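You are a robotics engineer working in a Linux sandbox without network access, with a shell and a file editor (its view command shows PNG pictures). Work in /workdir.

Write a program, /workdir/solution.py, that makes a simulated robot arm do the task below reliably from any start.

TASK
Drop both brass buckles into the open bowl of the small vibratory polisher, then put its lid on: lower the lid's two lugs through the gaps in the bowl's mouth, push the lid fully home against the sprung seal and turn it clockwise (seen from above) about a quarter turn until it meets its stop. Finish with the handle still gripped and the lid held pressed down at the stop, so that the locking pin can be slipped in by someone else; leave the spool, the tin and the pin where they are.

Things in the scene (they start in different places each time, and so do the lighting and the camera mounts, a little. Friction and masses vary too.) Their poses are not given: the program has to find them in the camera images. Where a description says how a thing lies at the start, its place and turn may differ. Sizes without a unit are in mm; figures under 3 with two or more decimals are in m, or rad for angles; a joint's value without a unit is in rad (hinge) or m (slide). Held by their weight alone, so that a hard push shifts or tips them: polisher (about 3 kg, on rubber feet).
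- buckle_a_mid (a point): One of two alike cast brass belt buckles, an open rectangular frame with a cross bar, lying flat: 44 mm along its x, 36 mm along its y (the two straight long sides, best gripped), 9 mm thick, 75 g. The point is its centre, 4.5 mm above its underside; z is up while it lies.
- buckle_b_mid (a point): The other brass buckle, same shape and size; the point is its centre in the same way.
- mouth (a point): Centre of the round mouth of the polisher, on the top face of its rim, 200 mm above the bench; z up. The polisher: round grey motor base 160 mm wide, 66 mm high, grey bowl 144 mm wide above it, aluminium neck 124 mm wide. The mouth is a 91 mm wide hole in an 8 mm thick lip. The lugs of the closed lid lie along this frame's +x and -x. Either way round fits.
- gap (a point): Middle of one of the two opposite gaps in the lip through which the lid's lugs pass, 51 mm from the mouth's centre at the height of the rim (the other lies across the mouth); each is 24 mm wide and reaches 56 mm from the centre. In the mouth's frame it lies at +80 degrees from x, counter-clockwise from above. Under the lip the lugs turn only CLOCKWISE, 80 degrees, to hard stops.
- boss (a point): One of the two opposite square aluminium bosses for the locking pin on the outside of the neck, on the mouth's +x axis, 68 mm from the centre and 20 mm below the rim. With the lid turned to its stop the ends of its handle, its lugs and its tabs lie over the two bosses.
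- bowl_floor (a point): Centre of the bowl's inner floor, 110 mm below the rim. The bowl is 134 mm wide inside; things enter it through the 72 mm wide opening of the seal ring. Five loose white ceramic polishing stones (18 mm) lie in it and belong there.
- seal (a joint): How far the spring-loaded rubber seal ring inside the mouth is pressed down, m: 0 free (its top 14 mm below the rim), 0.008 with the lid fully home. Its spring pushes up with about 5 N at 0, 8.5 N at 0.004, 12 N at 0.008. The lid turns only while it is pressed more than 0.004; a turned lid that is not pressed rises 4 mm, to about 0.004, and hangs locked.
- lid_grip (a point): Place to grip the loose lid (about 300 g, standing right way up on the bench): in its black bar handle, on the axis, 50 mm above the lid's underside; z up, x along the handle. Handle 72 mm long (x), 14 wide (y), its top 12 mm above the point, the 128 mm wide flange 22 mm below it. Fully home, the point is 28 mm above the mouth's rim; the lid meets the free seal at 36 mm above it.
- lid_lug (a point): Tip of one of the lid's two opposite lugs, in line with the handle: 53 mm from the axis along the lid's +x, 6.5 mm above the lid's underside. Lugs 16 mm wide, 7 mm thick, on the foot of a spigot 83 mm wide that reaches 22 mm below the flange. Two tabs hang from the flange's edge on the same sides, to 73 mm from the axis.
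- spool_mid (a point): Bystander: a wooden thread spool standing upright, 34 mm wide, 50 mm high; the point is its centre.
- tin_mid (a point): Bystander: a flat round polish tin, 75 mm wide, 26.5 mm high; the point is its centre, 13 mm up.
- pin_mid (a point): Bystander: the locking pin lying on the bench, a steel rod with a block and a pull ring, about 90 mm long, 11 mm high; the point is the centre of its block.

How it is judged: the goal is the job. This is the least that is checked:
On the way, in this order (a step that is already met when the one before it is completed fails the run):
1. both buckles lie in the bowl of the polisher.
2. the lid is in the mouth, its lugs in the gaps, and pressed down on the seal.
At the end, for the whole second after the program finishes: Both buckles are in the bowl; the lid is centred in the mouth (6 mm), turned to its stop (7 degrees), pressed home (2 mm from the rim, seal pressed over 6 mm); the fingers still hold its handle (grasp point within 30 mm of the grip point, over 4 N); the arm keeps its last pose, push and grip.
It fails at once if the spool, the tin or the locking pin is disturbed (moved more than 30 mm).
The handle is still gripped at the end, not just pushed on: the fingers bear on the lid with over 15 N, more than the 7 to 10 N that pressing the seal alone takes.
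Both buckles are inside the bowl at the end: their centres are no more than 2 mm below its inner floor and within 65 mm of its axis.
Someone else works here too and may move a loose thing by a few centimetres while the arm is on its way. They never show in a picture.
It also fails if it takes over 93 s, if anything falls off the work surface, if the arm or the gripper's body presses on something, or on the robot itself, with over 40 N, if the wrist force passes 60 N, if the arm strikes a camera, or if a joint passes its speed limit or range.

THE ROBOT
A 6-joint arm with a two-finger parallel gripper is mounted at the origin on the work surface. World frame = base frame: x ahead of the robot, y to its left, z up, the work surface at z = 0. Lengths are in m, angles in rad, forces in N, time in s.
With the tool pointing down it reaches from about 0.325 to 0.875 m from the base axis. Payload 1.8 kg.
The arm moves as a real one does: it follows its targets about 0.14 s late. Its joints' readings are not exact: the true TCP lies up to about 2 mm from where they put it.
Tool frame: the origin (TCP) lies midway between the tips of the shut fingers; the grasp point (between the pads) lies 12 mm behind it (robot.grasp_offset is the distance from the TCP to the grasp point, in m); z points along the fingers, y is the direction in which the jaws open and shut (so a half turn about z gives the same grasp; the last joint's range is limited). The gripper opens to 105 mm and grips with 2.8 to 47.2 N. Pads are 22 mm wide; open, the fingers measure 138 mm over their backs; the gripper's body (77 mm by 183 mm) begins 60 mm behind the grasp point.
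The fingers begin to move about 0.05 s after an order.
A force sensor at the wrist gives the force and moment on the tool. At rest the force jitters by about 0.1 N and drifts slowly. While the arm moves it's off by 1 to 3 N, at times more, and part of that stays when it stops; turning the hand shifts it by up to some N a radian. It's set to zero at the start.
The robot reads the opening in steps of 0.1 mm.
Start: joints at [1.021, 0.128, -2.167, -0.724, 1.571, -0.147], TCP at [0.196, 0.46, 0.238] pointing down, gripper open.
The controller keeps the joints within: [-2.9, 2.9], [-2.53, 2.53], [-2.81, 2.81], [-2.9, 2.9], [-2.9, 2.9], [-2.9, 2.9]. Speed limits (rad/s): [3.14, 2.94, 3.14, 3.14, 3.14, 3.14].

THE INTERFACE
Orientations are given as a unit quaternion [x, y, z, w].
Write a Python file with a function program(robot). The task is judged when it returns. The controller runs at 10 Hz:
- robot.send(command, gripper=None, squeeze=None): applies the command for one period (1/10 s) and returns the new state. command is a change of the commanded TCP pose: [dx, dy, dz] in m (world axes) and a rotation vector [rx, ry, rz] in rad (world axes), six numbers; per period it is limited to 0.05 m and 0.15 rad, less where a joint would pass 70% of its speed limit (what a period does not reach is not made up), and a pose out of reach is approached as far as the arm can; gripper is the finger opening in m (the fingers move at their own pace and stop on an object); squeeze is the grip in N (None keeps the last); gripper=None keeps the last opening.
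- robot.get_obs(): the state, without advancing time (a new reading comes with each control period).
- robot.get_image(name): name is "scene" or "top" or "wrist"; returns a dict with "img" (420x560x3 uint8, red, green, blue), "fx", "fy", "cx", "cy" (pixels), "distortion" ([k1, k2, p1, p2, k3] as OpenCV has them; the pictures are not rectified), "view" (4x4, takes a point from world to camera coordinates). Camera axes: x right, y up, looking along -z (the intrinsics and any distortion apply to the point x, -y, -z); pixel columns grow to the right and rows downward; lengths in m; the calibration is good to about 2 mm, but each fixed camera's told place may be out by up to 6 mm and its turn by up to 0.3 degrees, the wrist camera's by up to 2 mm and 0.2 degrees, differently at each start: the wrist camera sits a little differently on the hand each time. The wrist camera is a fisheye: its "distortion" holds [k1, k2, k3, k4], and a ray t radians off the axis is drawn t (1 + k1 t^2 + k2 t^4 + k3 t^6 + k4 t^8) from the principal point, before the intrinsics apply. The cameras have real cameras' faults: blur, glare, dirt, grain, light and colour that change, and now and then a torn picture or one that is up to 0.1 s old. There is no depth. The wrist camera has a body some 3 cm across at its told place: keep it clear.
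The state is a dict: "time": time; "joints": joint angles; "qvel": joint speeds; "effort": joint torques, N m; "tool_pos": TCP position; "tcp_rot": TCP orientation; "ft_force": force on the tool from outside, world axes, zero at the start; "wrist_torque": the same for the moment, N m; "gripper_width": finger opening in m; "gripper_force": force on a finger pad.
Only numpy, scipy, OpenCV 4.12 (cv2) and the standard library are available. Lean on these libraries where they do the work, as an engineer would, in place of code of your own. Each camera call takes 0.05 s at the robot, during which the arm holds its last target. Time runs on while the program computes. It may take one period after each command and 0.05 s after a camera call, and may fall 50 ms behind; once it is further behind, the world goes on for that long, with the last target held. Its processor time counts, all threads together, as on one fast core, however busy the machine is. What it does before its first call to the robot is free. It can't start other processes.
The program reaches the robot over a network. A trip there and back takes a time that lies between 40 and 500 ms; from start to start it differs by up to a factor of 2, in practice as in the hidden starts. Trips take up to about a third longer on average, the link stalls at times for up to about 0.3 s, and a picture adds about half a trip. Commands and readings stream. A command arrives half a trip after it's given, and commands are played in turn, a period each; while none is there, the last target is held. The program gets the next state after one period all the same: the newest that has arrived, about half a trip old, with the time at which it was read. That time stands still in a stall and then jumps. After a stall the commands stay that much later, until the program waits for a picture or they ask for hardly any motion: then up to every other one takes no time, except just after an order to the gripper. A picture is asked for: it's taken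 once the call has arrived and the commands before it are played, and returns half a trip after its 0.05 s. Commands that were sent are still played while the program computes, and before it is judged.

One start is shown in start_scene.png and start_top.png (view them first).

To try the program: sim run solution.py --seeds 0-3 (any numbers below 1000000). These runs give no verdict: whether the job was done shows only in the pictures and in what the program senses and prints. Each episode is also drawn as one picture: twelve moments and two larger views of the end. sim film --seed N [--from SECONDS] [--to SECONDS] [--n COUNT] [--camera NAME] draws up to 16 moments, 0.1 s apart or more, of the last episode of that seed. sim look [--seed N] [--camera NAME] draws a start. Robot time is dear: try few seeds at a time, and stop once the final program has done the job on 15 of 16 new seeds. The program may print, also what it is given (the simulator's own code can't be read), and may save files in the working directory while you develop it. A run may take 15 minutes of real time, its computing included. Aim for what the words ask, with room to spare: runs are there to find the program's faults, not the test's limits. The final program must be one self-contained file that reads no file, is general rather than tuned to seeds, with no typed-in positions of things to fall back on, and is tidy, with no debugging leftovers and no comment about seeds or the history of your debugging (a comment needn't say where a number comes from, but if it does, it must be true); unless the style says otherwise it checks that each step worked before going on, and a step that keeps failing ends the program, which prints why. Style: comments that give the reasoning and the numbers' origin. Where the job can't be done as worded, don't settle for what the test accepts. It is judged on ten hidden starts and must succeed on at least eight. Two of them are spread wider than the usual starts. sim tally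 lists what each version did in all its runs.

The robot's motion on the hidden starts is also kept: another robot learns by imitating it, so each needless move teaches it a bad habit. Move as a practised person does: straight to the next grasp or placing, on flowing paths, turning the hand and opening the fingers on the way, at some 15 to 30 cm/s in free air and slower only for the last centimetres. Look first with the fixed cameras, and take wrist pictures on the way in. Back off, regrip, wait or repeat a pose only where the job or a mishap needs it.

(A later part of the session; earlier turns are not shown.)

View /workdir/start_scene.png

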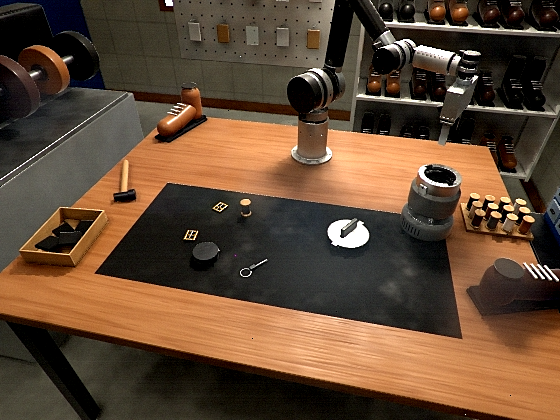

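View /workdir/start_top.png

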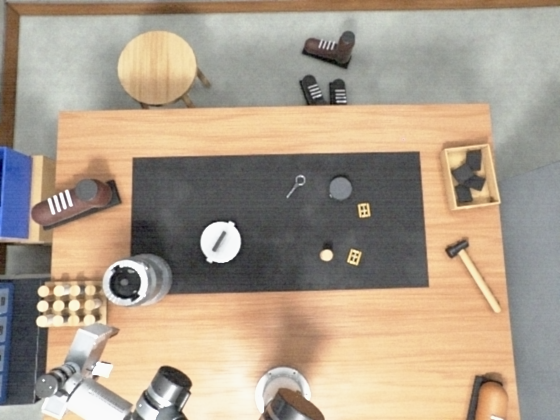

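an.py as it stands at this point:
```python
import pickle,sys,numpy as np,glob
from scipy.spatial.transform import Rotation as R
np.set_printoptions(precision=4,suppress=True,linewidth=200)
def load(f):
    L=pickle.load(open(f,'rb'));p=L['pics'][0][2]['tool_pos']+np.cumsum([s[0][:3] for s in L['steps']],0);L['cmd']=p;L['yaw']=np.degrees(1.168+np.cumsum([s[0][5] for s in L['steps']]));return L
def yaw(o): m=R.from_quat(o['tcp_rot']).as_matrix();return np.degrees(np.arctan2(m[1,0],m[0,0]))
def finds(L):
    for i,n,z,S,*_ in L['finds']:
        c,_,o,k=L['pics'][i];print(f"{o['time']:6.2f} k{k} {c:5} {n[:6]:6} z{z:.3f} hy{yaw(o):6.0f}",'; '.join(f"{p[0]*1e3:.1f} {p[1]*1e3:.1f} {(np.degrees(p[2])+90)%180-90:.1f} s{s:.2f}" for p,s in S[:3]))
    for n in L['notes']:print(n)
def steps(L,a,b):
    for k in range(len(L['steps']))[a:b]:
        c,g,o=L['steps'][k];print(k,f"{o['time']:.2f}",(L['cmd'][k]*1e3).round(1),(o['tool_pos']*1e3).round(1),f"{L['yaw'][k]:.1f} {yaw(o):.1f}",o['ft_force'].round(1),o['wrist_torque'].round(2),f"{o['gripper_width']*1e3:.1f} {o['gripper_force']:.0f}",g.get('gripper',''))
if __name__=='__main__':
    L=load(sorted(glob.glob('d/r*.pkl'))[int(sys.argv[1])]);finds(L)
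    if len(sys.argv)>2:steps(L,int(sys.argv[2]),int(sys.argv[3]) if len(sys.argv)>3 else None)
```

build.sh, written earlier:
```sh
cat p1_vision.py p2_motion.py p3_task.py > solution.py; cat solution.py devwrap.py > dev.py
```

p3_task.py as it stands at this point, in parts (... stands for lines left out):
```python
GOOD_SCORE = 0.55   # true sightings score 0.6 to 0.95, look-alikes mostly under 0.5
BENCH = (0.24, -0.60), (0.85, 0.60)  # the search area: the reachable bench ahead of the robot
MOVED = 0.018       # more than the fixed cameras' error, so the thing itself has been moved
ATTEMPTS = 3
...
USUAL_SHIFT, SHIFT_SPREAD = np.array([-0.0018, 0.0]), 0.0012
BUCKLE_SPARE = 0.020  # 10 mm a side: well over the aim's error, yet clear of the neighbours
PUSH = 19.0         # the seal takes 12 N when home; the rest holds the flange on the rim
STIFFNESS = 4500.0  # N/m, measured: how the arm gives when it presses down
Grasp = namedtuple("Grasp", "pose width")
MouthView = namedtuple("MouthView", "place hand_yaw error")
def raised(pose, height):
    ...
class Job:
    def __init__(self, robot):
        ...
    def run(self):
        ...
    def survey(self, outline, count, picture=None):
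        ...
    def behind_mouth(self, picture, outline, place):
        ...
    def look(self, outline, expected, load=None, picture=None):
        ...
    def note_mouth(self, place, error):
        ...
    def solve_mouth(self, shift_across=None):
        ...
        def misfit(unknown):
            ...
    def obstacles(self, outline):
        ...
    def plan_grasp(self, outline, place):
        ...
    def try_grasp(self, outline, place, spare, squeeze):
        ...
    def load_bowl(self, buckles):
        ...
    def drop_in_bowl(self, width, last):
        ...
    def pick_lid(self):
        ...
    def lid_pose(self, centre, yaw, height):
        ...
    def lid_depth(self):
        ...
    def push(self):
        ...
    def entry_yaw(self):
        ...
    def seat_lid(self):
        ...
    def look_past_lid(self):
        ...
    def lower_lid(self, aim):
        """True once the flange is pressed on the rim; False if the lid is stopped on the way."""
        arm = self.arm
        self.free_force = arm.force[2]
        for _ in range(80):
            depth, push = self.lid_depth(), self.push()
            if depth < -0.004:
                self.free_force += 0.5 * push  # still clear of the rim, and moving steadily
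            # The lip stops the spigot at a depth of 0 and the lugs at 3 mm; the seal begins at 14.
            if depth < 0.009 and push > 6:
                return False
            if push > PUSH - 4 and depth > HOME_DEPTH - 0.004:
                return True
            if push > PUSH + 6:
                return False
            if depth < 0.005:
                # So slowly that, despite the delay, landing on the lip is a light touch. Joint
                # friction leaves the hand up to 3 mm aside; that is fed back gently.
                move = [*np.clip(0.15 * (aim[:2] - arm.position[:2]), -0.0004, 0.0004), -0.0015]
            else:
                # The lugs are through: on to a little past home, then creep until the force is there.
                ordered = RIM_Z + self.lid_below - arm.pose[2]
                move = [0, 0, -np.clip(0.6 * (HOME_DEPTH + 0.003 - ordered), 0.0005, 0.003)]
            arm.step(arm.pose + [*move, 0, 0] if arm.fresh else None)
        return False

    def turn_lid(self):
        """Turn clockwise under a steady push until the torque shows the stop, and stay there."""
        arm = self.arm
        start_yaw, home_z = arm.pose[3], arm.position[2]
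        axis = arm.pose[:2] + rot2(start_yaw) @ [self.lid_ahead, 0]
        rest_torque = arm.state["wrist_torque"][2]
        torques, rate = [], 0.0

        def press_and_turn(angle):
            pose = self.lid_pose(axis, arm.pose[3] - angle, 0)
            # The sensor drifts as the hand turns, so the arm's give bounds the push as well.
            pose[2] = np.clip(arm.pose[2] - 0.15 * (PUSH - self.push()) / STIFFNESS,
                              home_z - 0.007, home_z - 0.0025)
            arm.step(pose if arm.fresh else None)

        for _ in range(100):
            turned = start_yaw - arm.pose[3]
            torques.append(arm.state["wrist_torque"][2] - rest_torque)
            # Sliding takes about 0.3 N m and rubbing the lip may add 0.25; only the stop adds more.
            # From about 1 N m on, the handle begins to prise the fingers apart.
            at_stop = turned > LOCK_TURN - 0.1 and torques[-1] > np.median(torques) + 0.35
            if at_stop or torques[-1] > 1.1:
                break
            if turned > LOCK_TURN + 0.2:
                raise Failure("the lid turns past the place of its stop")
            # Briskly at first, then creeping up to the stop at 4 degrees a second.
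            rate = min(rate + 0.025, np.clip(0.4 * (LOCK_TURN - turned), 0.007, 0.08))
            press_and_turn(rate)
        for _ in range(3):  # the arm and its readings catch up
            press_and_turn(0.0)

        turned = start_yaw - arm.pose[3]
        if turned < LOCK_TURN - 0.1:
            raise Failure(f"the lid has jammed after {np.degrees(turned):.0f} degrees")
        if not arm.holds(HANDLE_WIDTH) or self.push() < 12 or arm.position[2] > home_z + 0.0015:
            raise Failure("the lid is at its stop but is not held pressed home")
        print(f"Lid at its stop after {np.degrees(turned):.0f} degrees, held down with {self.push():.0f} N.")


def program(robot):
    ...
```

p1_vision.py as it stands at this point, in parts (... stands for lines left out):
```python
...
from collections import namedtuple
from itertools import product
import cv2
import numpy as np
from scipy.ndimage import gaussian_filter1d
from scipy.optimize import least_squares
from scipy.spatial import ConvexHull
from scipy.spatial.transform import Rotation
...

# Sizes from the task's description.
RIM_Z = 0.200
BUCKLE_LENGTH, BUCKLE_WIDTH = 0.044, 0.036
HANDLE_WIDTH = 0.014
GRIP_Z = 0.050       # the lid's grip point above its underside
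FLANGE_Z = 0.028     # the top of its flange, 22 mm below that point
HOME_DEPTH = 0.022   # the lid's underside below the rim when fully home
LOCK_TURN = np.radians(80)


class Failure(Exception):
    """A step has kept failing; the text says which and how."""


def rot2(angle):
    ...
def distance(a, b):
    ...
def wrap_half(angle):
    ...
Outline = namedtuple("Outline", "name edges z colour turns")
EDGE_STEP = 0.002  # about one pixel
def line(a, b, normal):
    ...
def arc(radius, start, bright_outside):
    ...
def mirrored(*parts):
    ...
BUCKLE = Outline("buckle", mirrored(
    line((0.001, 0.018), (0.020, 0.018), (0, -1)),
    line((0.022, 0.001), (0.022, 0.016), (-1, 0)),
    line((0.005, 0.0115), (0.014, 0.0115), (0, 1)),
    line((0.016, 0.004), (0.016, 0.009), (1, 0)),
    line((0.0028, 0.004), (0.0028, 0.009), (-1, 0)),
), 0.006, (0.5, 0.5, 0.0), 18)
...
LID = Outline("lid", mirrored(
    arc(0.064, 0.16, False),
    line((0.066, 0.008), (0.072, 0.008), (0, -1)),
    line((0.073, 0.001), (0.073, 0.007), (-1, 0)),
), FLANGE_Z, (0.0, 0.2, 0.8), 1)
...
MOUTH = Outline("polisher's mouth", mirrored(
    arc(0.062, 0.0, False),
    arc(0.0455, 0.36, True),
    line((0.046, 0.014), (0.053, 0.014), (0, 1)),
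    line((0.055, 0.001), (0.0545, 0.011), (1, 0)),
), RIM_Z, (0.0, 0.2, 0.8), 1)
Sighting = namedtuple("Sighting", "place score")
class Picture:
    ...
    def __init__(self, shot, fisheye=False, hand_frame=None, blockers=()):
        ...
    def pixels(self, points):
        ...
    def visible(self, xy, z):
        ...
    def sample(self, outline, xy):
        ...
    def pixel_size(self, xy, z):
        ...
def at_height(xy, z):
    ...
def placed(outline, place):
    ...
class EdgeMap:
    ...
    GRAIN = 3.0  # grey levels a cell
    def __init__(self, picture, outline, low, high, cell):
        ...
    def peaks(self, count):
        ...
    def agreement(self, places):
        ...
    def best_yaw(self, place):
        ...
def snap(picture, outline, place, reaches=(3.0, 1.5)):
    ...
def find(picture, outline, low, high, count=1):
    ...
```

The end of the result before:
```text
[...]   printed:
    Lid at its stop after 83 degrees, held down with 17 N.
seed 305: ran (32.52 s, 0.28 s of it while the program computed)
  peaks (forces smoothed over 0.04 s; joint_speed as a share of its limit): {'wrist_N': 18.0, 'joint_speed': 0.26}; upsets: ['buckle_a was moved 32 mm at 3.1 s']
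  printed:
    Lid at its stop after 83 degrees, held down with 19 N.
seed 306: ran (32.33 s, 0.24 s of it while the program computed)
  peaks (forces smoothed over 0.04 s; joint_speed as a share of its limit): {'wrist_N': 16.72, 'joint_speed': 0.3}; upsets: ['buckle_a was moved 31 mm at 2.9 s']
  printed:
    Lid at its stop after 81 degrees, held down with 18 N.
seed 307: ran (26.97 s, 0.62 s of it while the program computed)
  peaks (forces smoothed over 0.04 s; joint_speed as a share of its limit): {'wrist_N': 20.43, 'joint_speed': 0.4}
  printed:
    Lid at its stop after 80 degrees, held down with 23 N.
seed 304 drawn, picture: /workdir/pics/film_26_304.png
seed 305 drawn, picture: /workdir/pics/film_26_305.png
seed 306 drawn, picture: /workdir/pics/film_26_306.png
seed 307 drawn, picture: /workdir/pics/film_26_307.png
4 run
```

```bash
cd /workdir; sim run solution.py --seeds 308-311; sim run solution.py --seeds 312-315; sim tally; python3 -c "
import cv2,glob,numpy as np
T=[]
for s in range(300,316):
  im=cv2.imread(glob.glob(f'pics/film_*_{s}.png')[0]);a=im[675:,:];t=np.hstack([a[110:300,190:410],cv2.resize(a[90:340,680:1130],(342,190),interpolation=cv2.INTER_AREA),im[470:660,960:1160]]);cv2.putText(t,str(s),(5,15),0,.5,(0,255,255),1);T.append(t)
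cv2.imwrite('a.png',np.vstack([np.hstack(T[i:i+2]) for i in range(0,16,2)]))"
```

View /workdir/a.png

```text
seed 308: ran (32.65 s, 0.32 s of it while the program computed)
  peaks (forces smoothed over 0.04 s; joint_speed as a share of its limit): {'wrist_N': 17.61, 'joint_speed': 0.3}; upsets: ['buckle_a was moved 21 mm at 2.9 s']
  printed:
    Lid at its stop after 82 degrees, held down with 20 N.
seed 309: ran (28.04 s, 0.32 s of it while the program computed)
  peaks (forces smoothed over 0.04 s; joint_speed as a share of its limit): {'wrist_N': 17.85, 'joint_speed': 0.39}
  printed:
    Lid at its stop after 80 degrees, held down with 19 N.
seed 310: ran (28.34 s, 0.36 s of it while the program computed)
  peaks (forces smoothed over 0.04 s; joint_speed as a share of its limit): {'wrist_N': 19.48, 'joint_speed': 0.41}
  printed:
    Lid at its stop after 79 degrees, held down with 21 N.
seed 311: ran (27.29 s, 0.28 s of it while the program computed)
  peaks (forces smoothed over 0.04 s; joint_speed as a share of its limit): {'wrist_N': 20.41, 'joint_speed': 0.44}
  printed:
    Lid at its stop after 80 degrees, held down with 22 N.
seed 308 drawn, picture: /workdir/pics/film_30_308.png
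seed 309 drawn, picture: /workdir/pics/film_30_309.png
seed 310 drawn, picture: /workdir/pics/film_30_310.png
seed 311 drawn, picture: /workdir/pics/film_30_311.png
4 run
seed 312: ran (29.14 s, 0.34 s of it while the program computed)
  peaks (forces smoothed over 0.04 s; joint_speed as a share of its limit): {'wrist_N': 19.24, 'joint_speed': 0.29}; upsets: ['buckle_a was moved 31 mm at 3.9 s']
  printed:
    Lid at its stop after 82 degrees, held down with 22 N.
seed 313: ran (28.12 s, 0.4 s of it while the program computed)
  peaks (forces smoothed over 0.04 s; joint_speed as a share of its limit): {'wrist_N': 17.09, 'joint_speed': 0.33}; upsets: ['buckle_a was moved 16 mm at 2.5 s']
  printed:
    Lid at its stop after 83 degrees, held down with 19 N.
seed 314: ran (31.63 s, 0.29 s of it while the program computed)
  peaks (forces smoothed over 0.04 s; joint_speed as a share of its limit): {'wrist_N': 19.69, 'joint_speed': 0.28}; upsets: ['buckle_a was moved 18 mm at 3.2 s']
  printed:
    Lid at its stop after 81 degrees, held down with 21 N.
seed 315: ran (29.02 s, 0.39 s of it while the program computed)
  peaks (forces smoothed over 0.04 s; joint_speed as a share of its limit): {'wrist_N': 35.13, 'joint_speed': 0.42}
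  printed:
    Lid at its stop after 81 degrees, held down with 24 N.
seed 312 drawn, picture: /workdir/pics/film_34_312.png
seed 313 drawn, picture: /workdir/pics/film_34_313.png
seed 314 drawn, picture: /workdir/pics/film_34_314.png
seed 315 drawn, picture: /workdir/pics/film_34_315.png
4 run
version 1, probe.py: 1 runs, on seeds 1; peak wrist force 1 N, highest fall 0 mm
version 2, probe2.py: 1 runs, on seeds 1; peak wrist force 4 N, highest fall 0 mm
version 3, dev.py: 2 runs, on seeds 1,102; peak wrist force 21 N, highest fall 85 mm
version 4, dev.py: 4 runs, on seeds 107,122,138,151; peak wrist force 28 N, highest fall 94 mm
version 5, dev1.py: 4 runs, on seeds 10-13; peak wrist force 26 N, highest fall 82 mm
version 6, dev2.py: 1 runs, on seeds 139; peak wrist force 25 N, highest fall 83 mm
version 7, dev3.py: 1 runs, on seeds 127; peak wrist force 19 N, highest fall 72 mm
version 8, dev.py: 4 runs, on seeds 200-203; peak wrist force 29 N, highest fall 94 mm
version 9, solution.py as it stands: 16 runs, on seeds 300-315; peak wrist force 35 N, highest fall 94 mm
```

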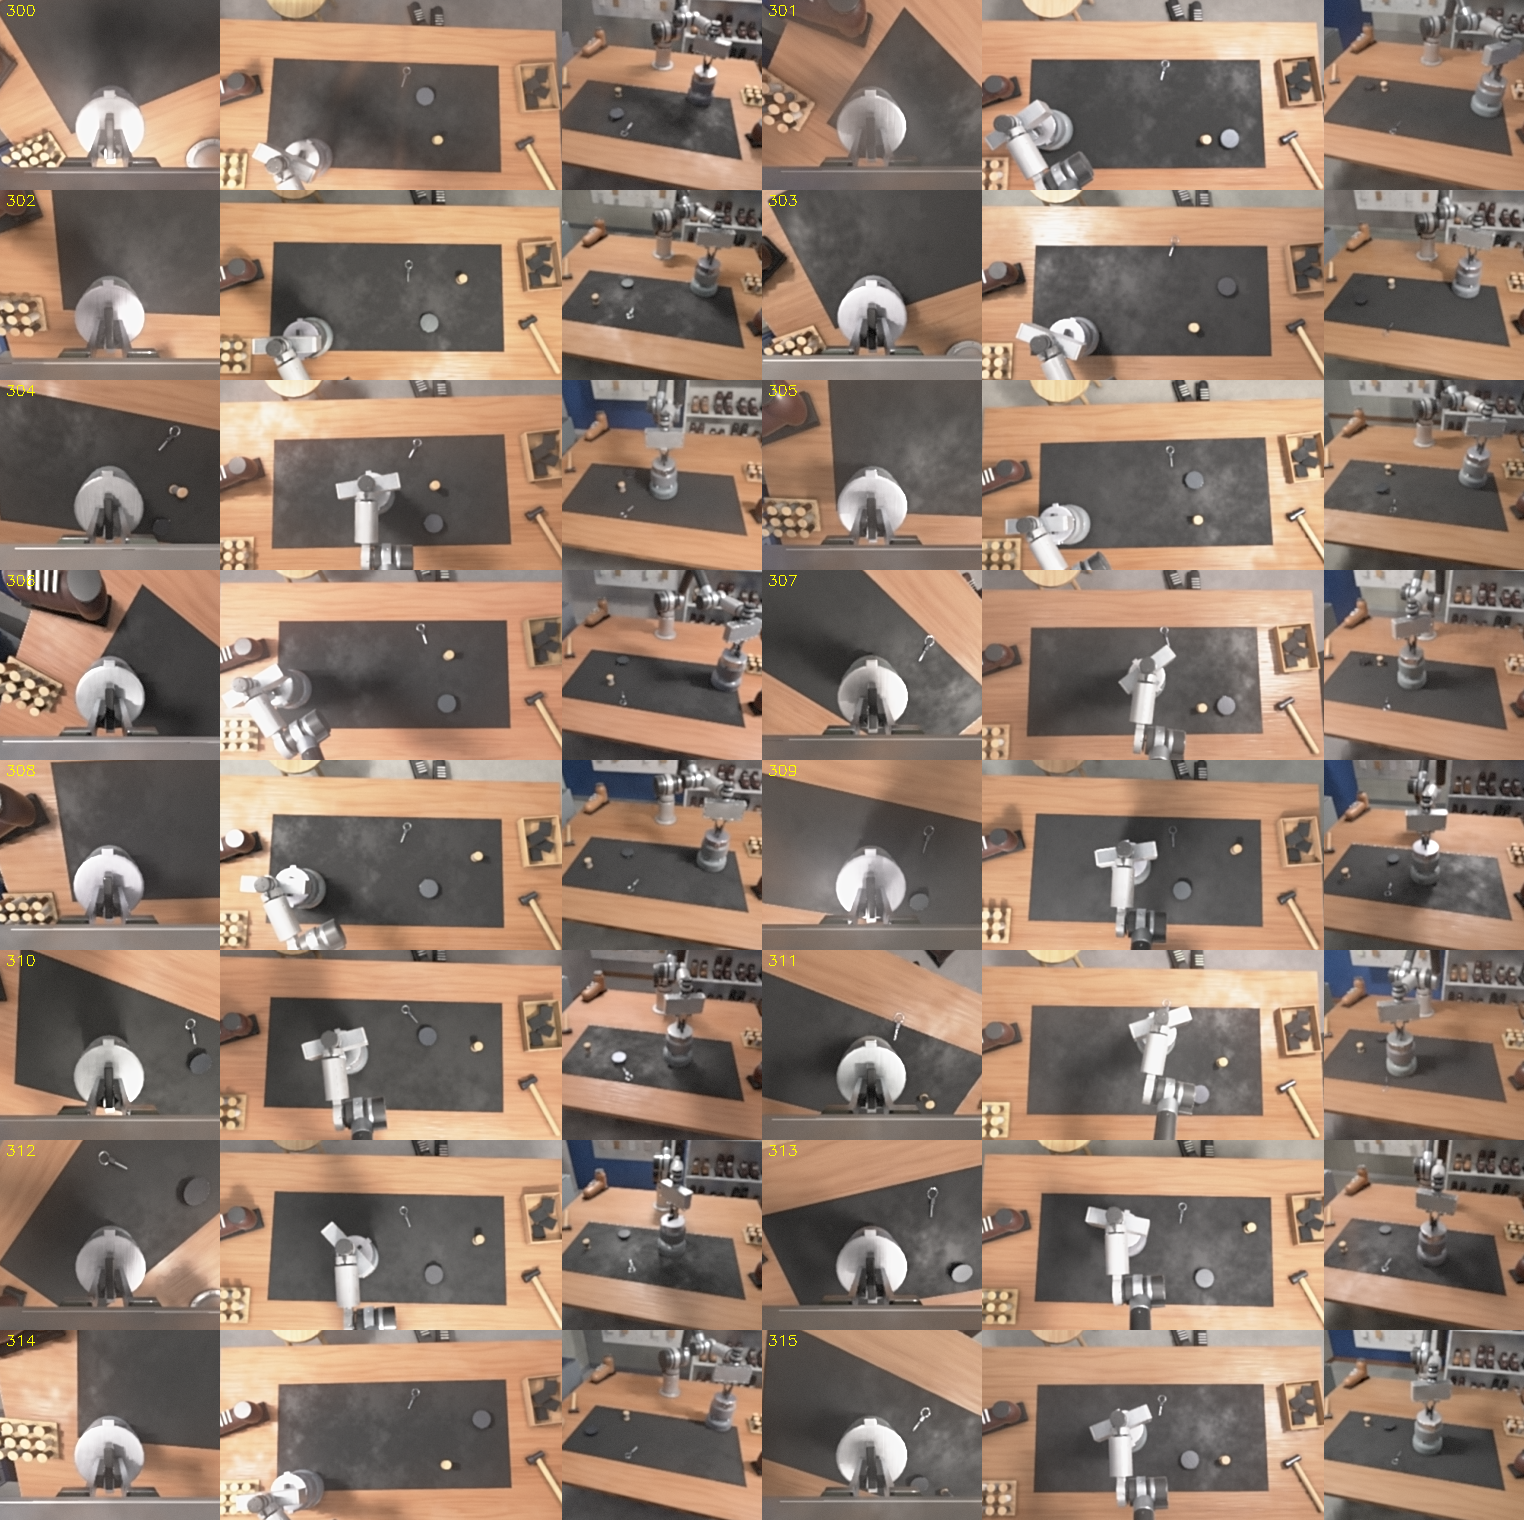

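```bash
cd /workdir; sim run dev.py --seeds 315-315; python3 - <<'E'
import an,glob,numpy as np
L=an.load(sorted(glob.glob('d/r*.pkl'))[-1]);an.finds(L)
F=np.array([np.linalg.norm(s[2]['ft_force']) for s in L['steps']]);print([(k,round(f)) for k,f in enumerate(F) if f>6])
k=int(np.argmax(F));an.steps(L,k-10,k+8)
E
```

```text
seed 315: ran (28.62 s, 0.66 s of it while the program computed)
  peaks (forces smoothed over 0.04 s; joint_speed as a share of its limit): {'wrist_N': 35.11, 'joint_speed': 0.42}
  printed:
    Lid at its stop after 76 degrees, held down with 26 N.
    /workdir/d/r221127602.pkl
seed 315 drawn, picture: /workdir/pics/film_35_315.png
1 run
  0.11 k0 top   polish z0.200 hy    67 555.6 95.1 -78.5 s0.92; 462.1 314.4 6.4 s0.34; 537.0 76.3 -2.5 s0.29
  0.11 k0 top   lid    z0.028 hy    67 467.8 361.5 1.7 s0.90; 505.5 -543.0 -49.6 s0.42; 554.0 79.5 -1.5 s0.34
  0.11 k0 top   buckle z0.006 hy    67 537.4 -185.3 -40.0 s0.83; 540.2 -378.5 22.7 s0.83; 733.0 -517.2 88.6 s0.40
  4.80 k40 wrist buckle z0.006 hy    23 541.9 -374.1 21.5 s0.92; 561.4 -402.8 -69.1 s0.20
  8.73 k78 wrist polish z0.200 hy    21 556.0 97.7 -78.0 s0.93; 620.2 45.4 -21.5 s0.20
  9.88 k88 wrist buckle z0.204 hy    21 616.3 113.0 -78.7 s0.36
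  9.88 k88 wrist polish z0.200 hy    21 556.4 98.0 -77.6 s0.91; 609.9 64.1 -71.2 s0.22
 12.18 k109 wrist buckle z0.006 hy   -40 538.4 -178.7 -39.9 s0.90; 516.8 -146.6 -43.7 s0.21
 15.62 k142 wrist polish z0.200 hy     1 555.8 98.5 -77.8 s0.92; 589.6 169.2 -1.2 s0.13
 16.77 k152 wrist buckle z0.204 hy     2 600.0 109.9 89.5 s0.36
 16.77 k152 wrist polish z0.200 hy     2 556.3 98.2 -77.9 s0.92; 612.8 49.6 -68.0 s0.19
 18.77 k170 wrist lid    z0.028 hy     2 468.2 364.9 1.1 s0.92; 447.3 295.0 26.6 s0.20
 20.02 k181 wrist lid    z0.028 hy     1 469.0 364.1 -0.4 s0.90; 439.0 319.6 2.2 s0.20
(78, 'mouth', array([0.5577, 0.0984, 1.7795]), array([-0.0018,  0.    ]))
(88, 'mouth', array([0.5581, 0.0987, 1.7831]), array([-0.0018,  0.    ]))
(142, 'mouth', array([0.558 , 0.0987, 1.7835]), array([-0.0018, -0.    ]))
(152, 'mouth', array([0.5578, 0.0984, 1.7824]), array([-0.0015, -0.    ]))
(181, 'mouth', array([0.5577, 0.0991, 1.7824]), array([-0.0015, -0.0007]))
[(223, 6), (224, 8), (225, 10), (226, 10), (227, 10), (228, 14), (229, 14), (230, 13), (231, 16), (232, 18), (233, 19), (234, 20), (235, 16), (236, 14), (237, 15), (238, 16), (239, 17), (240, 18), (241, 20), (242, 20), (243, 21), (244, 23), (245, 25), (246, 28), (247, 31), (248, 34), (249, 35), (250, 31), (251, 28), (252, 25)]
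239 25.93 [556.3  95.5 211. ] [561.1  95.6 216.1] 70.6 86.2 [-0.9 -1.  17.2] [-0.11  0.71  0.35] 13.8 45 
240 26.02 [556.   95.6 211. ] [561.1  95.6 216. ] 66.0 81.6 [-0.6 -0.8 17.9] [-0.09  0.73  0.35] 13.8 45 
241 26.12 [555.8  95.7 211. ] [561.1  95.6 216. ] 61.4 77.1 [-1.2 -0.2 19.5] [-0.07  0.72  0.37] 13.8 45 
242 26.23 [555.6  95.8 211.1] [561.   95.6 216. ] 56.9 72.5 [-0.8 -0.5 19.9] [-0.07  0.72  0.38] 13.8 45 
243 26.32 [555.4  96.  211.3] [561.   95.6 216. ] 52.3 67.9 [-0.9 -1.2 20.8] [-0.08  0.71  0.39] 13.8 45 
244 26.43 [555.2  96.1 211.4] [561.   95.7 215.9] 47.7 63.3 [-1.7 -0.8 23.3] [-0.01  0.84  0.41] 13.8 45 
245 26.52 [555.1  96.3 211.6] [560.9  95.7 215.9] 43.1 58.7 [-3.1  0.1 24.7] [0.19 1.2  0.48] 13.8 45 
246 26.62 [554.9  96.5 211.9] [560.9  95.7 215.9] 38.5 54.1 [-5.   1.4 27.9] [0.34 1.55 0.54] 13.8 45 
247 26.73 [554.8  96.7 212.3] [560.8  95.8 215.9] 33.9 49.6 [-7.   2.7 30. ] [0.53 1.88 0.59] 13.8 45 
248 26.82 [554.6  96.9 212.7] [560.8  95.8 215.9] 29.4 45.0 [-9.2  3.6 32.3] [0.7  2.22 0.64] 13.8 45 
249 26.93 [554.6  97.  213.3] [560.7  95.9 215.8] 26.5 40.4 [-10.5   4.4  33. ] [0.84 2.51 0.71] 13.8 45 
250 27.02 [554.6  97.  213.5] [560.6  95.8 215.9] 26.5 35.8 [-12.    2.   28.6] [0.42 2.71 0.69] 13.8 45 
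251 27.12 [554.6  97.  213.5] [560.3  95.7 215.9] 26.5 31.4 [-10.5   0.2  25.9] [0.07 2.38 0.61] 13.8 45 
252 27.23 [554.6  97.  213.5] [560.   95.7 215.9] 26.5 28.2 [-10.7   0.5  23.1] [0.03 2.34 0.55] 13.8 45
```

```bash
cd /workdir; python3 - <<'E'
def rep(s,a,b):
    assert s.count(a)==1,a; return s.replace(a,b)
t=open('p3_task.py').read()
t=rep(t,'''                move = [0, 0, -np.clip(0.6 * (HOME_DEPTH + 0.003 - ordered), 0.0005, 0.003)]
''','''                down = np.clip(0.6 * (HOME_DEPTH + 0.003 - ordered), 0.0005, 0.003)
                # The full push bends the arm some 3 mm outwards, which would rub the lid on the lip,
                # so the hand is drawn in by as much over the last 12 mm or so.
                inwards = 0.25 * down if ordered > SEAL_DEPTH else 0.0
                move = [*(rot2(link_heading(aim)) @ [-inwards, 0]), -down]
''')
t=rep(t,"the lugs at 3 mm; the seal begins at 14.","the lugs at 3 mm, well before the seal.")
a=t.index("            pose[2] = np.clip(arm.pose[2] - 0.15");b=t.index("        if turned < LOCK_TURN - 0.1:\n            raise")
t=t[:a]+'''            pose[2] = np.clip(arm.pose[2] - 0.25 * (PUSH - self.push()) / STIFFNESS,
                              home_z - 0.007, home_z - 0.0015)
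            arm.step(pose if arm.fresh else None)

        # Friction falls off once the hand stands still, the stop's torque does not: it has
        # to last for four periods, in which the arm and its readings also catch up.
        while blocked < 4:
            turned = start_yaw - arm.pose[3]
            if turned > LOCK_TURN + 0.2 or len(torques) > 100:
                raise Failure("the lid does not meet its stop")
            torques.append(arm.state["wrist_torque"][2] - rest_torque)
            # Sliding takes about 0.3 N m and rubbing the lip up to 0.7, so short of the expected angle
            # only 1 N m counts. Much more than that and the handle prises the fingers apart.
            limit = np.median(torques) + 0.35 if turned > LOCK_TURN - 0.01 else 1.0
            if torques[-1] > limit:
                blocked, rate = blocked + 1, 0.0
            else:
                # Briskly at first, then creeping up to the stop at 4 degrees a second.
                blocked, rate = 0, min(rate + 0.025, np.clip(0.4 * (LOCK_TURN - turned), 0.007, 0.08))
            press_and_turn(rate)

'''+t[b:]
t=rep(t,"torques, rate = [], 0.0","torques, rate, blocked = [], 0.0, 0")
open('p3_task.py','w').write(t)
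v=open('p1_vision.py').read()
v=rep(v,"HOME_DEPTH = 0.022   # the lid's underside below the rim when fully home\n","SEAL_DEPTH = 0.014   # the lid's underside below the rim when it meets the seal\nHOME_DEPTH = 0.022   # and when it is fully home\n")
open('p1_vision.py','w').write(v)
E
sh build.sh; sim run dev.py --seeds 315-315; python3 an.py -1 -42 | tail -42;  sim run dev.py --seeds 201-202; for i in -1 -2; do python3 an.py $i -36 | tail -36 | awk 'NR%3==0'; echo; done
```

```text
seed 315: ran (29.72 s, 0.55 s of it while the program computed)
  peaks (forces smoothed over 0.04 s; joint_speed as a share of its limit): {'wrist_N': 25.21, 'joint_speed': 0.42}
  printed:
    Lid at its stop after 81 degrees, held down with 19 N.
    /workdir/d/r221212071.pkl
seed 315 drawn, picture: /workdir/pics/film_36_315.png
1 run
223 24.23 [555.9  95.2 215. ] [558.2  95.5 222. ] 102.1 102.1 [-1.8 -0.5  3.9] [-0.04  0.46  0.  ] 13.8 45 
224 24.32 [555.7  95.2 214.2] [558.   95.5 220. ] 102.1 102.1 [-0.1 -0.6  5.8] [-0.02  0.16 -0.  ] 13.8 45 
225 24.43 [555.6  95.2 213.7] [557.9  95.5 218.2] 102.1 102.1 [ 1.3 -0.3  6.9] [-0.02  0.    0.01] 13.8 45 
226 24.53 [555.4  95.2 213.2] [557.9  95.5 217.4] 102.1 102.1 [ 1.2 -0.2  7.9] [-0.01  0.03 -0.  ] 13.8 45 
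227 24.53 [555.3  95.2 212.7] [557.9  95.5 217.4] 102.1 102.1 [ 1.2 -0.2  7.9] [-0.01  0.03 -0.  ] 13.8 45 
228 24.53 [555.3  95.2 212.7] [557.9  95.5 217.4] 102.1 102.1 [ 1.2 -0.2  7.9] [-0.01  0.03 -0.  ] 13.8 45 
229 24.82 [555.3  95.2 212.7] [557.9  95.5 216.7] 102.1 102.1 [ 1.4 -0.2  8.2] [-0.02  0.03  0.01] 13.8 45 
230 24.93 [555.2  95.2 212.2] [557.9  95.5 216.7] 102.1 102.1 [1.4 0.  8.7] [-0.    0.04  0.  ] 13.8 45 
231 25.02 [555.1  95.2 211.7] [557.8  95.5 216.7] 102.1 102.1 [1.6 0.  8.7] [-0.01  0.03 -0.  ] 13.8 45 
232 25.13 [554.9  95.2 211.2] [557.8  95.5 216.6] 102.1 102.1 [ 1.4 -0.2  8.4] [-0.01  0.02 -0.  ] 13.8 45 
233 25.23 [554.8  95.2 210.7] [557.8  95.5 216.4] 102.1 102.1 [1.7 0.  8.6] [-0.01  0.01 -0.  ] 13.8 45 
234 25.32 [554.7  95.2 210.2] [558.   95.5 216.2] 102.1 102.1 [-0.4 -0.3 13.7] [-0.02  0.6  -0.01] 13.8 45 
235 25.43 [554.6  95.2 210. ] [558.2  95.5 216.1] 100.7 102.1 [-1.7 -0.3 16. ] [-0.03  0.98 -0.02] 13.8 45 
236 25.53 [554.5  95.1 210. ] [558.3  95.5 216. ] 97.8 102.1 [-2.8 -0.5 18.3] [-0.04  1.24 -0.03] 13.8 45 
237 25.63 [554.2  95.1 210.1] [558.4  95.5 216. ] 93.5 102.1 [-4.1 -0.6 19.9] [-0.08  1.5   0.02] 13.8 45 
238 25.73 [554.   95.1 210.3] [558.4  95.5 216. ] 89.0 101.0 [-3.  -0.4 19.7] [-0.17  1.25  0.37] 13.8 45 
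239 25.82 [553.7  95.1 210.5] [558.5  95.5 216. ] 84.4 98.7 [-1.1 -1.5 18.8] [-0.25  0.94  0.36] 13.8 45 
240 25.93 [553.5  95.2 210.7] [558.5  95.5 216. ] 79.8 94.7 [-0.7 -1.6 19.9] [-0.26  0.83  0.37] 13.8 45 
241 26.03 [553.2  95.2 210.9] [558.5  95.5 216. ] 75.2 90.4 [-0.7 -1.6 20.3] [-0.24  0.81  0.38] 13.8 45 
242 26.12 [553.   95.3 211.1] [558.4  95.5 216. ] 70.6 86.3 [-1.3 -0.9 22. ] [-0.22  0.82  0.39] 13.8 45 
243 26.23 [552.8  95.4 211.4] [558.4  95.5 215.9] 66.0 81.3 [-0.8 -1.3 22.9] [-0.18  0.79  0.4 ] 13.8 45 
244 26.33 [552.6  95.5 211.8] [558.4  95.5 215.9] 61.5 76.7 [-0.7 -1.8 23.8] [-0.18  0.75  0.41] 13.8 45 
245 26.43 [552.4  95.6 212.2] [558.3  95.5 215.9] 56.9 72.1 [-0.5 -1.8 24.8] [-0.15  0.69  0.4 ] 13.8 45 
246 26.53 [552.2  95.7 212.7] [558.3  95.5 215.9] 52.3 67.5 [ 0.1 -1.1 25.5] [-0.11  0.68  0.42] 13.8 45 
247 26.63 [552.   95.9 213.2] [558.3  95.5 215.9] 47.7 62.9 [-0.1 -1.1 25.5] [-0.11  0.65  0.43] 13.8 45 
248 26.73 [551.8  96.1 213.7] [558.3  95.5 215.9] 43.1 58.4 [-0.6 -1.  25.5] [-0.11  0.64  0.42] 13.8 45 
249 26.83 [551.6  96.3 214.2] [558.3  95.5 215.9] 38.5 53.7 [-0.1 -1.3 22.2] [-0.13  0.61  0.39] 13.8 45 
250 26.93 [551.5  96.5 214.5] [557.9  95.5 216. ] 34.0 49.1 [ 0.4 -1.5 19.2] [-0.17  0.5   0.36] 13.8 45 
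251 27.03 [551.3  96.7 214.7] [557.6  95.4 216.1] 29.4 44.5 [-0.1 -1.7 16.1] [-0.2   0.53  0.31] 13.8 45 
252 27.13 [551.3  96.8 214.6] [557.2  95.4 216.1] 26.5 39.9 [ 0.3 -2.1 15.1] [-0.23  0.43  0.3 ] 13.8 45 
253 27.23 [551.2  96.9 214.6] [556.8  95.4 216.2] 24.7 35.3 [-0.4 -1.3 13.5] [-0.23  0.46  0.28] 13.8 45 
254 27.33 [551.2  96.9 214.4] [556.7  95.4 216.2] 23.7 31.0 [ 0.1 -1.9 12.8] [-0.28  0.46  0.25] 13.8 45 
255 27.43 [551.2  97.  214.2] [556.6  95.4 216.2] 23.1 27.7 [-0.3 -1.7 13.1] [-0.33  0.5   0.25] 13.8 45 
256 27.53 [551.2  97.  214. ] [556.6  95.4 216.2] 22.7 25.5 [ 0.3 -1.9 12.7] [-0.32  0.49  0.26] 13.8 45 
257 27.63 [551.2  97.  213.9] [556.6  95.4 216.2] 22.3 24.2 [-0.3 -1.8 13.2] [-0.33  0.5   0.27] 13.8 45 
258 27.73 [551.2  97.  213.7] [556.5  95.4 216.2] 21.9 23.4 [ 0.8 -0.4 14.3] [-0.11  0.18  0.57] 13.8 45 
259 27.83 [551.2  97.1 213.6] [556.5  95.5 216.1] 21.5 22.9 [ 0.8  1.2 15.7] [0.2  0.19 0.7 ] 13.8 45 
260 27.93 [551.2  97.1 213.5] [556.5  95.6 216.1] 21.1 22.5 [ 0.   2.7 15.3] [0.49 0.27 0.79] 13.8 45 
261 28.03 [551.2  97.1 213.5] [556.4  95.6 216.1] 21.1 22.1 [-0.   3.9 15.7] [0.76 0.35 0.87] 14.0 45 
262 28.13 [551.2  97.1 213.4] [556.4  95.7 216.1] 21.1 21.7 [-0.7  5.3 15.9] [1.03 0.41 0.95] 14.0 46 
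263 28.23 [551.2  97.1 213.4] [556.4  95.8 216.1] 21.1 21.4 [-1.1  5.8 16. ] [1.11 0.5  0.99] 14.0 46 
264 28.33 [551.2  97.1 213.4] [556.4  95.8 216.1] 21.1 21.3 [-1.3  6.4 16. ] [1.19 0.51 1.01] 14.0 46 
seed 201: ran (27.62 s, 0.37 s of it while the program computed)
  peaks (forces smoothed over 0.04 s; joint_speed as a share of its limit): {'wrist_N': 23.88, 'joint_speed': 0.37}
  printed:
    Lid at its stop after 79 degrees, held down with 18 N.
    /workdir/d/r221266827.pkl
seed 202: ran (29.22 s, 0.25 s of it while the program computed)
  peaks (forces smoothed over 0.04 s; joint_speed as a share of its limit): {'wrist_N': 23.28, 'joint_speed': 0.43}
  printed:
    Lid at its stop after 82 degrees, held down with 21 N.
    /workdir/d/r221271585.pkl
seed 201 drawn, picture: /workdir/pics/film_38_201.png
seed 202 drawn, picture: /workdir/pics/film_38_202.png
2 run
231 24.55 [471.9 -13.6 212.3] [474.9 -13.9 217.2] 97.9 97.9 [-0.7 -1.2 13. ] [ 0.06  0.62 -0.01] 13.8 45 
234 24.85 [471.4 -13.7 212.3] [475.2 -14.  217. ] 89.3 96.4 [-2.9 -1.9 18.4] [0.04 1.15 0.35] 13.8 45 
237 25.15 [470.7 -13.6 212.6] [475.2 -13.9 217. ] 75.6 85.5 [-1.4 -1.8 19.4] [0.04 0.88 0.36] 13.8 45 
240 25.45 [470.  -13.3 213.3] [475.1 -13.9 216.9] 61.8 71.8 [-2.3 -1.3 22.3] [0.09 0.86 0.41] 13.8 45 
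243 25.75 [469.5 -12.9 214.4] [475.  -13.9 216.9] 48.1 58.0 [-1.5 -1.5 23.4] [0.17 0.73 0.41] 13.8 45 
246 26.05 [469.  -12.3 215.1] [474.3 -13.8 217.1] 34.3 44.2 [-0.4 -0.9 13.5] [0.18 0.5  0.28] 13.8 45 
249 26.35 [468.7 -11.8 214.6] [473.8 -13.7 217.1] 22.3 30.4 [-0.8  0.  13.1] [0.19 0.46 0.27] 13.8 45 
252 26.65 [468.6 -11.6 214.6] [473.6 -13.6 216.9] 18.9 21.1 [-0.7 -1.  19. ] [0.09 0.44 0.37] 13.8 45 
255 26.95 [468.6 -11.6 215. ] [473.6 -13.6 216.9] 17.7 18.6 [-0.3 -0.5 19. ] [0.09 0.42 0.35] 13.8 45 
258 27.25 [468.6 -11.5 214.8] [473.5 -13.6 217.1] 16.5 17.4 [ 0.3  0.7 11.2] [0.25 0.25 0.55] 13.8 45 
261 27.55 [468.6 -11.5 214.2] [473.3 -13.4 217. ] 15.7 16.3 [ 0.7  4.5 16.2] [0.95 0.07 0.84] 14.0 45 
264 27.85 [468.6 -11.5 214.3] [473.3 -13.3 216.9] 15.7 15.9 [ 0.7  5.3 17.9] [1.07 0.13 0.89] 14.0 46 

210 22.97 [634.6  49.8 215.4] [636.9  50.1 222.2] 88.4 88.4 [-1.  -0.3  3.9] [-0.03  0.39 -0.01] 13.8 45 
213 23.26 [634.2  49.8 213.6] [636.6  50.1 218.1] 88.4 88.4 [1.8 0.  7.4] [-0.05 -0.07 -0.01] 13.8 45 
216 23.56 [633.8  49.8 212.1] [636.6  50.1 217.2] 88.4 88.4 [ 1.1 -0.2 10.1] [-0.09  0.18  0.  ] 13.8 45 
219 23.86 [633.4  49.9 211.3] [636.9  50.1 217.1] 84.1 88.2 [-1.4 -0.8 16. ] [-0.22  0.92  0.19] 13.8 45 
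222 24.16 [632.8  50.  211.2] [636.9  50.1 217.1] 70.7 79.6 [-0.1 -1.4 17.5] [-0.3   0.77  0.28] 13.8 45 
225 24.46 [632.1  50.3 211.6] [636.9  50.1 217. ] 56.9 66.1 [-0.5 -1.4 20.4] [-0.25  0.84  0.33] 13.8 45 
228 24.76 [631.6  50.8 212.6] [636.8  50.1 216.9] 43.2 52.3 [-0.5 -1.9 23.1] [-0.24  0.92  0.36] 13.8 45 
231 25.06 [631.1  51.4 213.9] [636.8  50.1 216.9] 29.4 38.5 [ 0.7 -1.3 23.1] [-0.14  0.63  0.34] 13.8 45 
234 25.36 [630.9  52.  215.1] [636.7  50.1 217. ] 15.7 24.7 [-0.1 -1.8 18.6] [-0.17  0.72  0.3 ] 13.8 45 
237 25.66 [630.8  52.3 215.1] [636.4  50.1 217.1] 10.0 13.2 [ 0.5 -2.1 15.7] [-0.36  0.6   0.25] 13.8 45 
240 25.96 [630.8  52.4 215.1] [636.3  50.4 217.1] 9.0 9.6 [ 0.2  4.9 15.6] [0.98 0.46 0.77] 13.8 45 
243 26.26 [630.8  52.4 215. ] [636.3  50.4 217.1] 9.0 9.2 [ 0.6  5.8 15.2] [1.07 0.29 0.94] 13.8 45
```

```bash
cd /workdir; for r in 400-403 404-407 408-411 412-415; do sim run solution.py --seeds $r | grep -v -E "drawn|printed"; done; sim tally | tail -3; python3 -c "
import cv2,glob,numpy as np
T=[]
for s in range(400,416):
  im=cv2.imread(glob.glob(f'pics/film_*_{s}.png')[0]);a=im[675:,:];t=np.hstack([im[40:210,40:290],im[490:660,940:1190],a[130:300,200:400],cv2.resize(a[90:340,680:1130],(306,170),interpolation=cv2.INTER_AREA)]);cv2.putText(t,str(s),(5,15),0,.5,(0,255,255),1);T.append(t)
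cv2.imwrite('a.png',np.vstack([np.hstack(T[i:i+2]) for i in range(0,16,2)]))"; grep -n -i -E "seed|pickle|open\(|debug" solution.py; awk 'length>120' solution.py
```

View /workdir/a.png

```text
seed 400: ran (32.07 s, 0.23 s of it while the program computed)
  peaks (forces smoothed over 0.04 s; joint_speed as a share of its limit): {'wrist_N': 20.03, 'joint_speed': 0.31}
    Lid at its stop after 82 degrees, held down with 22 N.
seed 401: ran (30.52 s, 0.34 s of it while the program computed)
  peaks (forces smoothed over 0.04 s; joint_speed as a share of its limit): {'wrist_N': 19.45, 'joint_speed': 0.34}; upsets: ['buckle_a was moved 19 mm at 3.3 s']
    Lid at its stop after 82 degrees, held down with 21 N.
seed 402: ran (31.98 s, 0.81 s of it while the program computed)
  peaks (forces smoothed over 0.04 s; joint_speed as a share of its limit): {'wrist_N': 21.5, 'joint_speed': 0.29}; upsets: ['buckle_a was moved 20 mm at 2.9 s']
    Lid at its stop after 80 degrees, held down with 22 N.
seed 403: ran (33.76 s, 0.4 s of it while the program computed)
  peaks (forces smoothed over 0.04 s; joint_speed as a share of its limit): {'wrist_N': 29.18, 'joint_speed': 0.29}; upsets: ['buckle_a was moved 28 mm at 2.9 s']
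    Lid at its stop after 83 degrees, held down with 29 N.
4 run
seed 404: ran (30.66 s, 0.32 s of it while the program computed)
  peaks (forces smoothed over 0.04 s; joint_speed as a share of its limit): {'wrist_N': 19.86, 'joint_speed': 0.38}; upsets: ['buckle_a was moved 27 mm at 2.8 s']
    Lid at its stop after 81 degrees, held down with 21 N.
seed 405: ran (31.52 s, 0.37 s of it while the program computed)
  peaks (forces smoothed over 0.04 s; joint_speed as a share of its limit): {'wrist_N': 18.82, 'joint_speed': 0.29}
    Lid at its stop after 81 degrees, held down with 20 N.
seed 406: ran (30.2 s, 0.36 s of it while the program computed)
  peaks (forces smoothed over 0.04 s; joint_speed as a share of its limit): {'wrist_N': 17.8, 'joint_speed': 0.43}
    Lid at its stop after 81 degrees, held down with 19 N.
seed 407: ran (31.05 s, 0.29 s of it while the program computed)
  peaks (forces smoothed over 0.04 s; joint_speed as a share of its limit): {'wrist_N': 17.14, 'joint_speed': 0.44}
    Lid at its stop after 81 degrees, held down with 18 N.
4 run
seed 408: ran (26.83 s, 0.46 s of it while the program computed)
  peaks (forces smoothed over 0.04 s; joint_speed as a share of its limit): {'wrist_N': 21.76, 'joint_speed': 0.26}; upsets: ['buckle_a was moved 26 mm at 2.5 s']
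    Lid at its stop after 80 degrees, held down with 22 N.
seed 409: ran (27.47 s, 0.31 s of it while the program computed)
  peaks (forces smoothed over 0.04 s; joint_speed as a share of its limit): {'wrist_N': 27.05, 'joint_speed': 0.42}
    Lid at its stop after 79 degrees, held down with 19 N.
seed 410: ran (30.2 s, 0.25 s of it while the program computed)
  peaks (forces smoothed over 0.04 s; joint_speed as a share of its limit): {'wrist_N': 23.46, 'joint_speed': 0.42}
    Lid at its stop after 79 degrees, held down with 17 N.
seed 411: ran (30.51 s, 0.46 s of it while the program computed)
  peaks (forces smoothed over 0.04 s; joint_speed as a share of its limit): {'wrist_N': 18.92, 'joint_speed': 0.37}; upsets: ['buckle_a was moved 29 mm at 3.1 s']
    Lid at its stop after 80 degrees, held down with 18 N.
4 run
seed 412: ran (28.92 s, 0.28 s of it while the program computed)
  peaks (forces smoothed over 0.04 s; joint_speed as a share of its limit): {'wrist_N': 16.4, 'joint_speed': 0.32}
    Lid at its stop after 81 degrees, held down with 17 N.
seed 413: ran (27.97 s, 0.34 s of it while the program computed)
  peaks (forces smoothed over 0.04 s; joint_speed as a share of its limit): {'wrist_N': 17.72, 'joint_speed': 0.29}; upsets: ['buckle_a was moved 29 mm at 3.4 s']
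    Lid at its stop after 81 degrees, held down with 17 N.
seed 414: ran (28.76 s, 0.33 s of it while the program computed)
  peaks (forces smoothed over 0.04 s; joint_speed as a share of its limit): {'wrist_N': 21.5, 'joint_speed': 0.28}
    Lid at its stop after 80 degrees, held down with 20 N.
seed 415: ran (30.45 s, 0.32 s of it while the program computed)
  peaks (forces smoothed over 0.04 s; joint_speed as a share of its limit): {'wrist_N': 18.61, 'joint_speed': 0.43}
    Lid at its stop after 82 degrees, held down with 17 N.
4 run
version 10, dev.py: 1 runs, on seeds 315; peak wrist force 35 N, highest fall 80 mm
version 11, dev.py: 3 runs, on seeds 201-202,315; peak wrist force 25 N, highest fall 84 mm
version 12, solution.py as it stands: 16 runs, on seeds 400-415; peak wrist force 29 N, highest fall 93 mm
```

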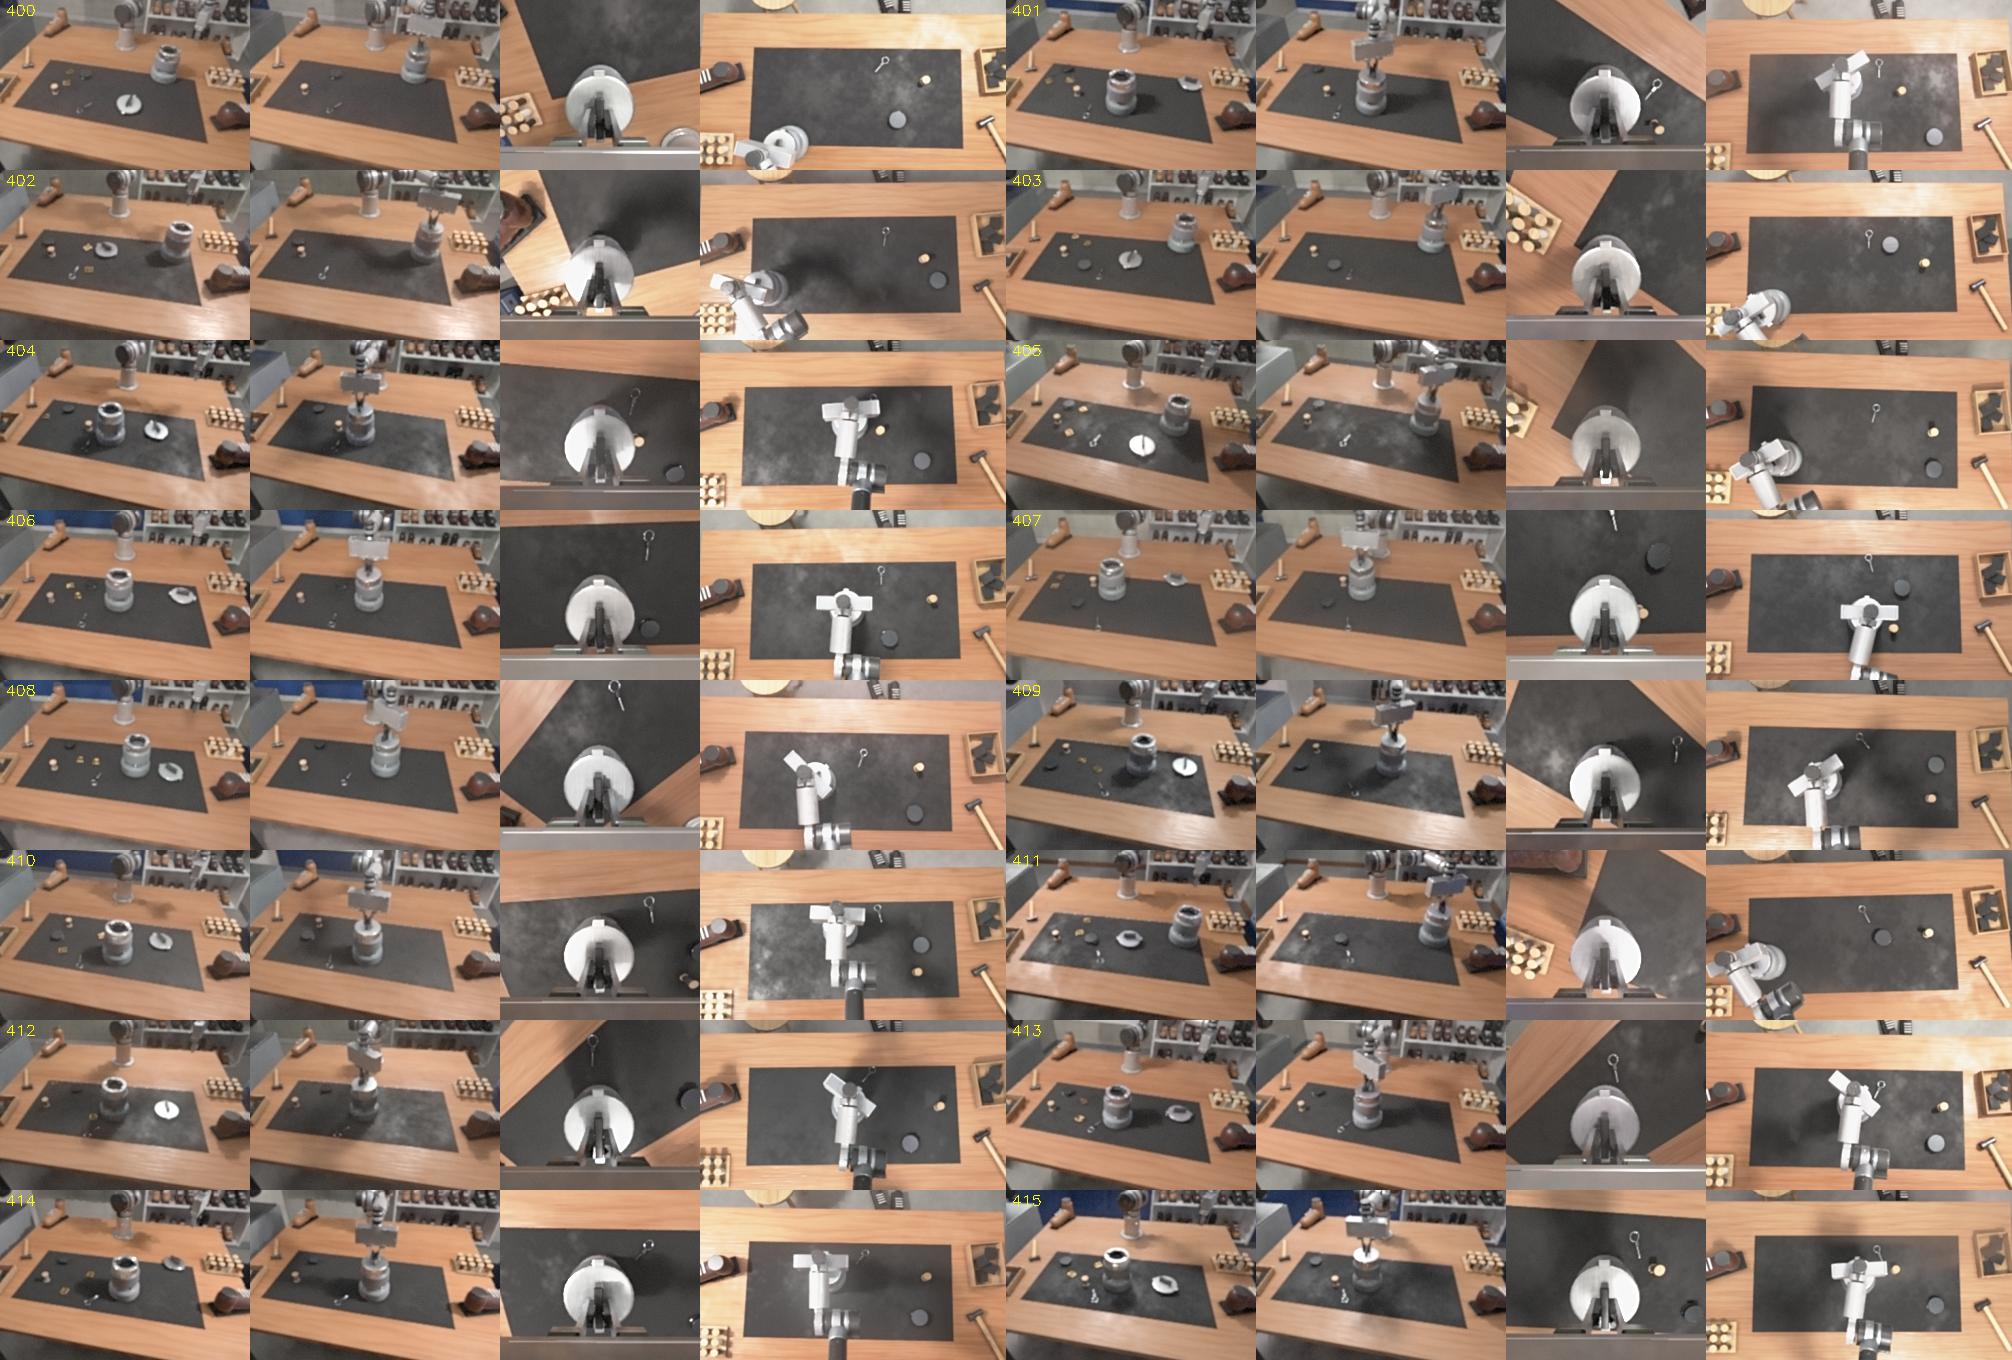

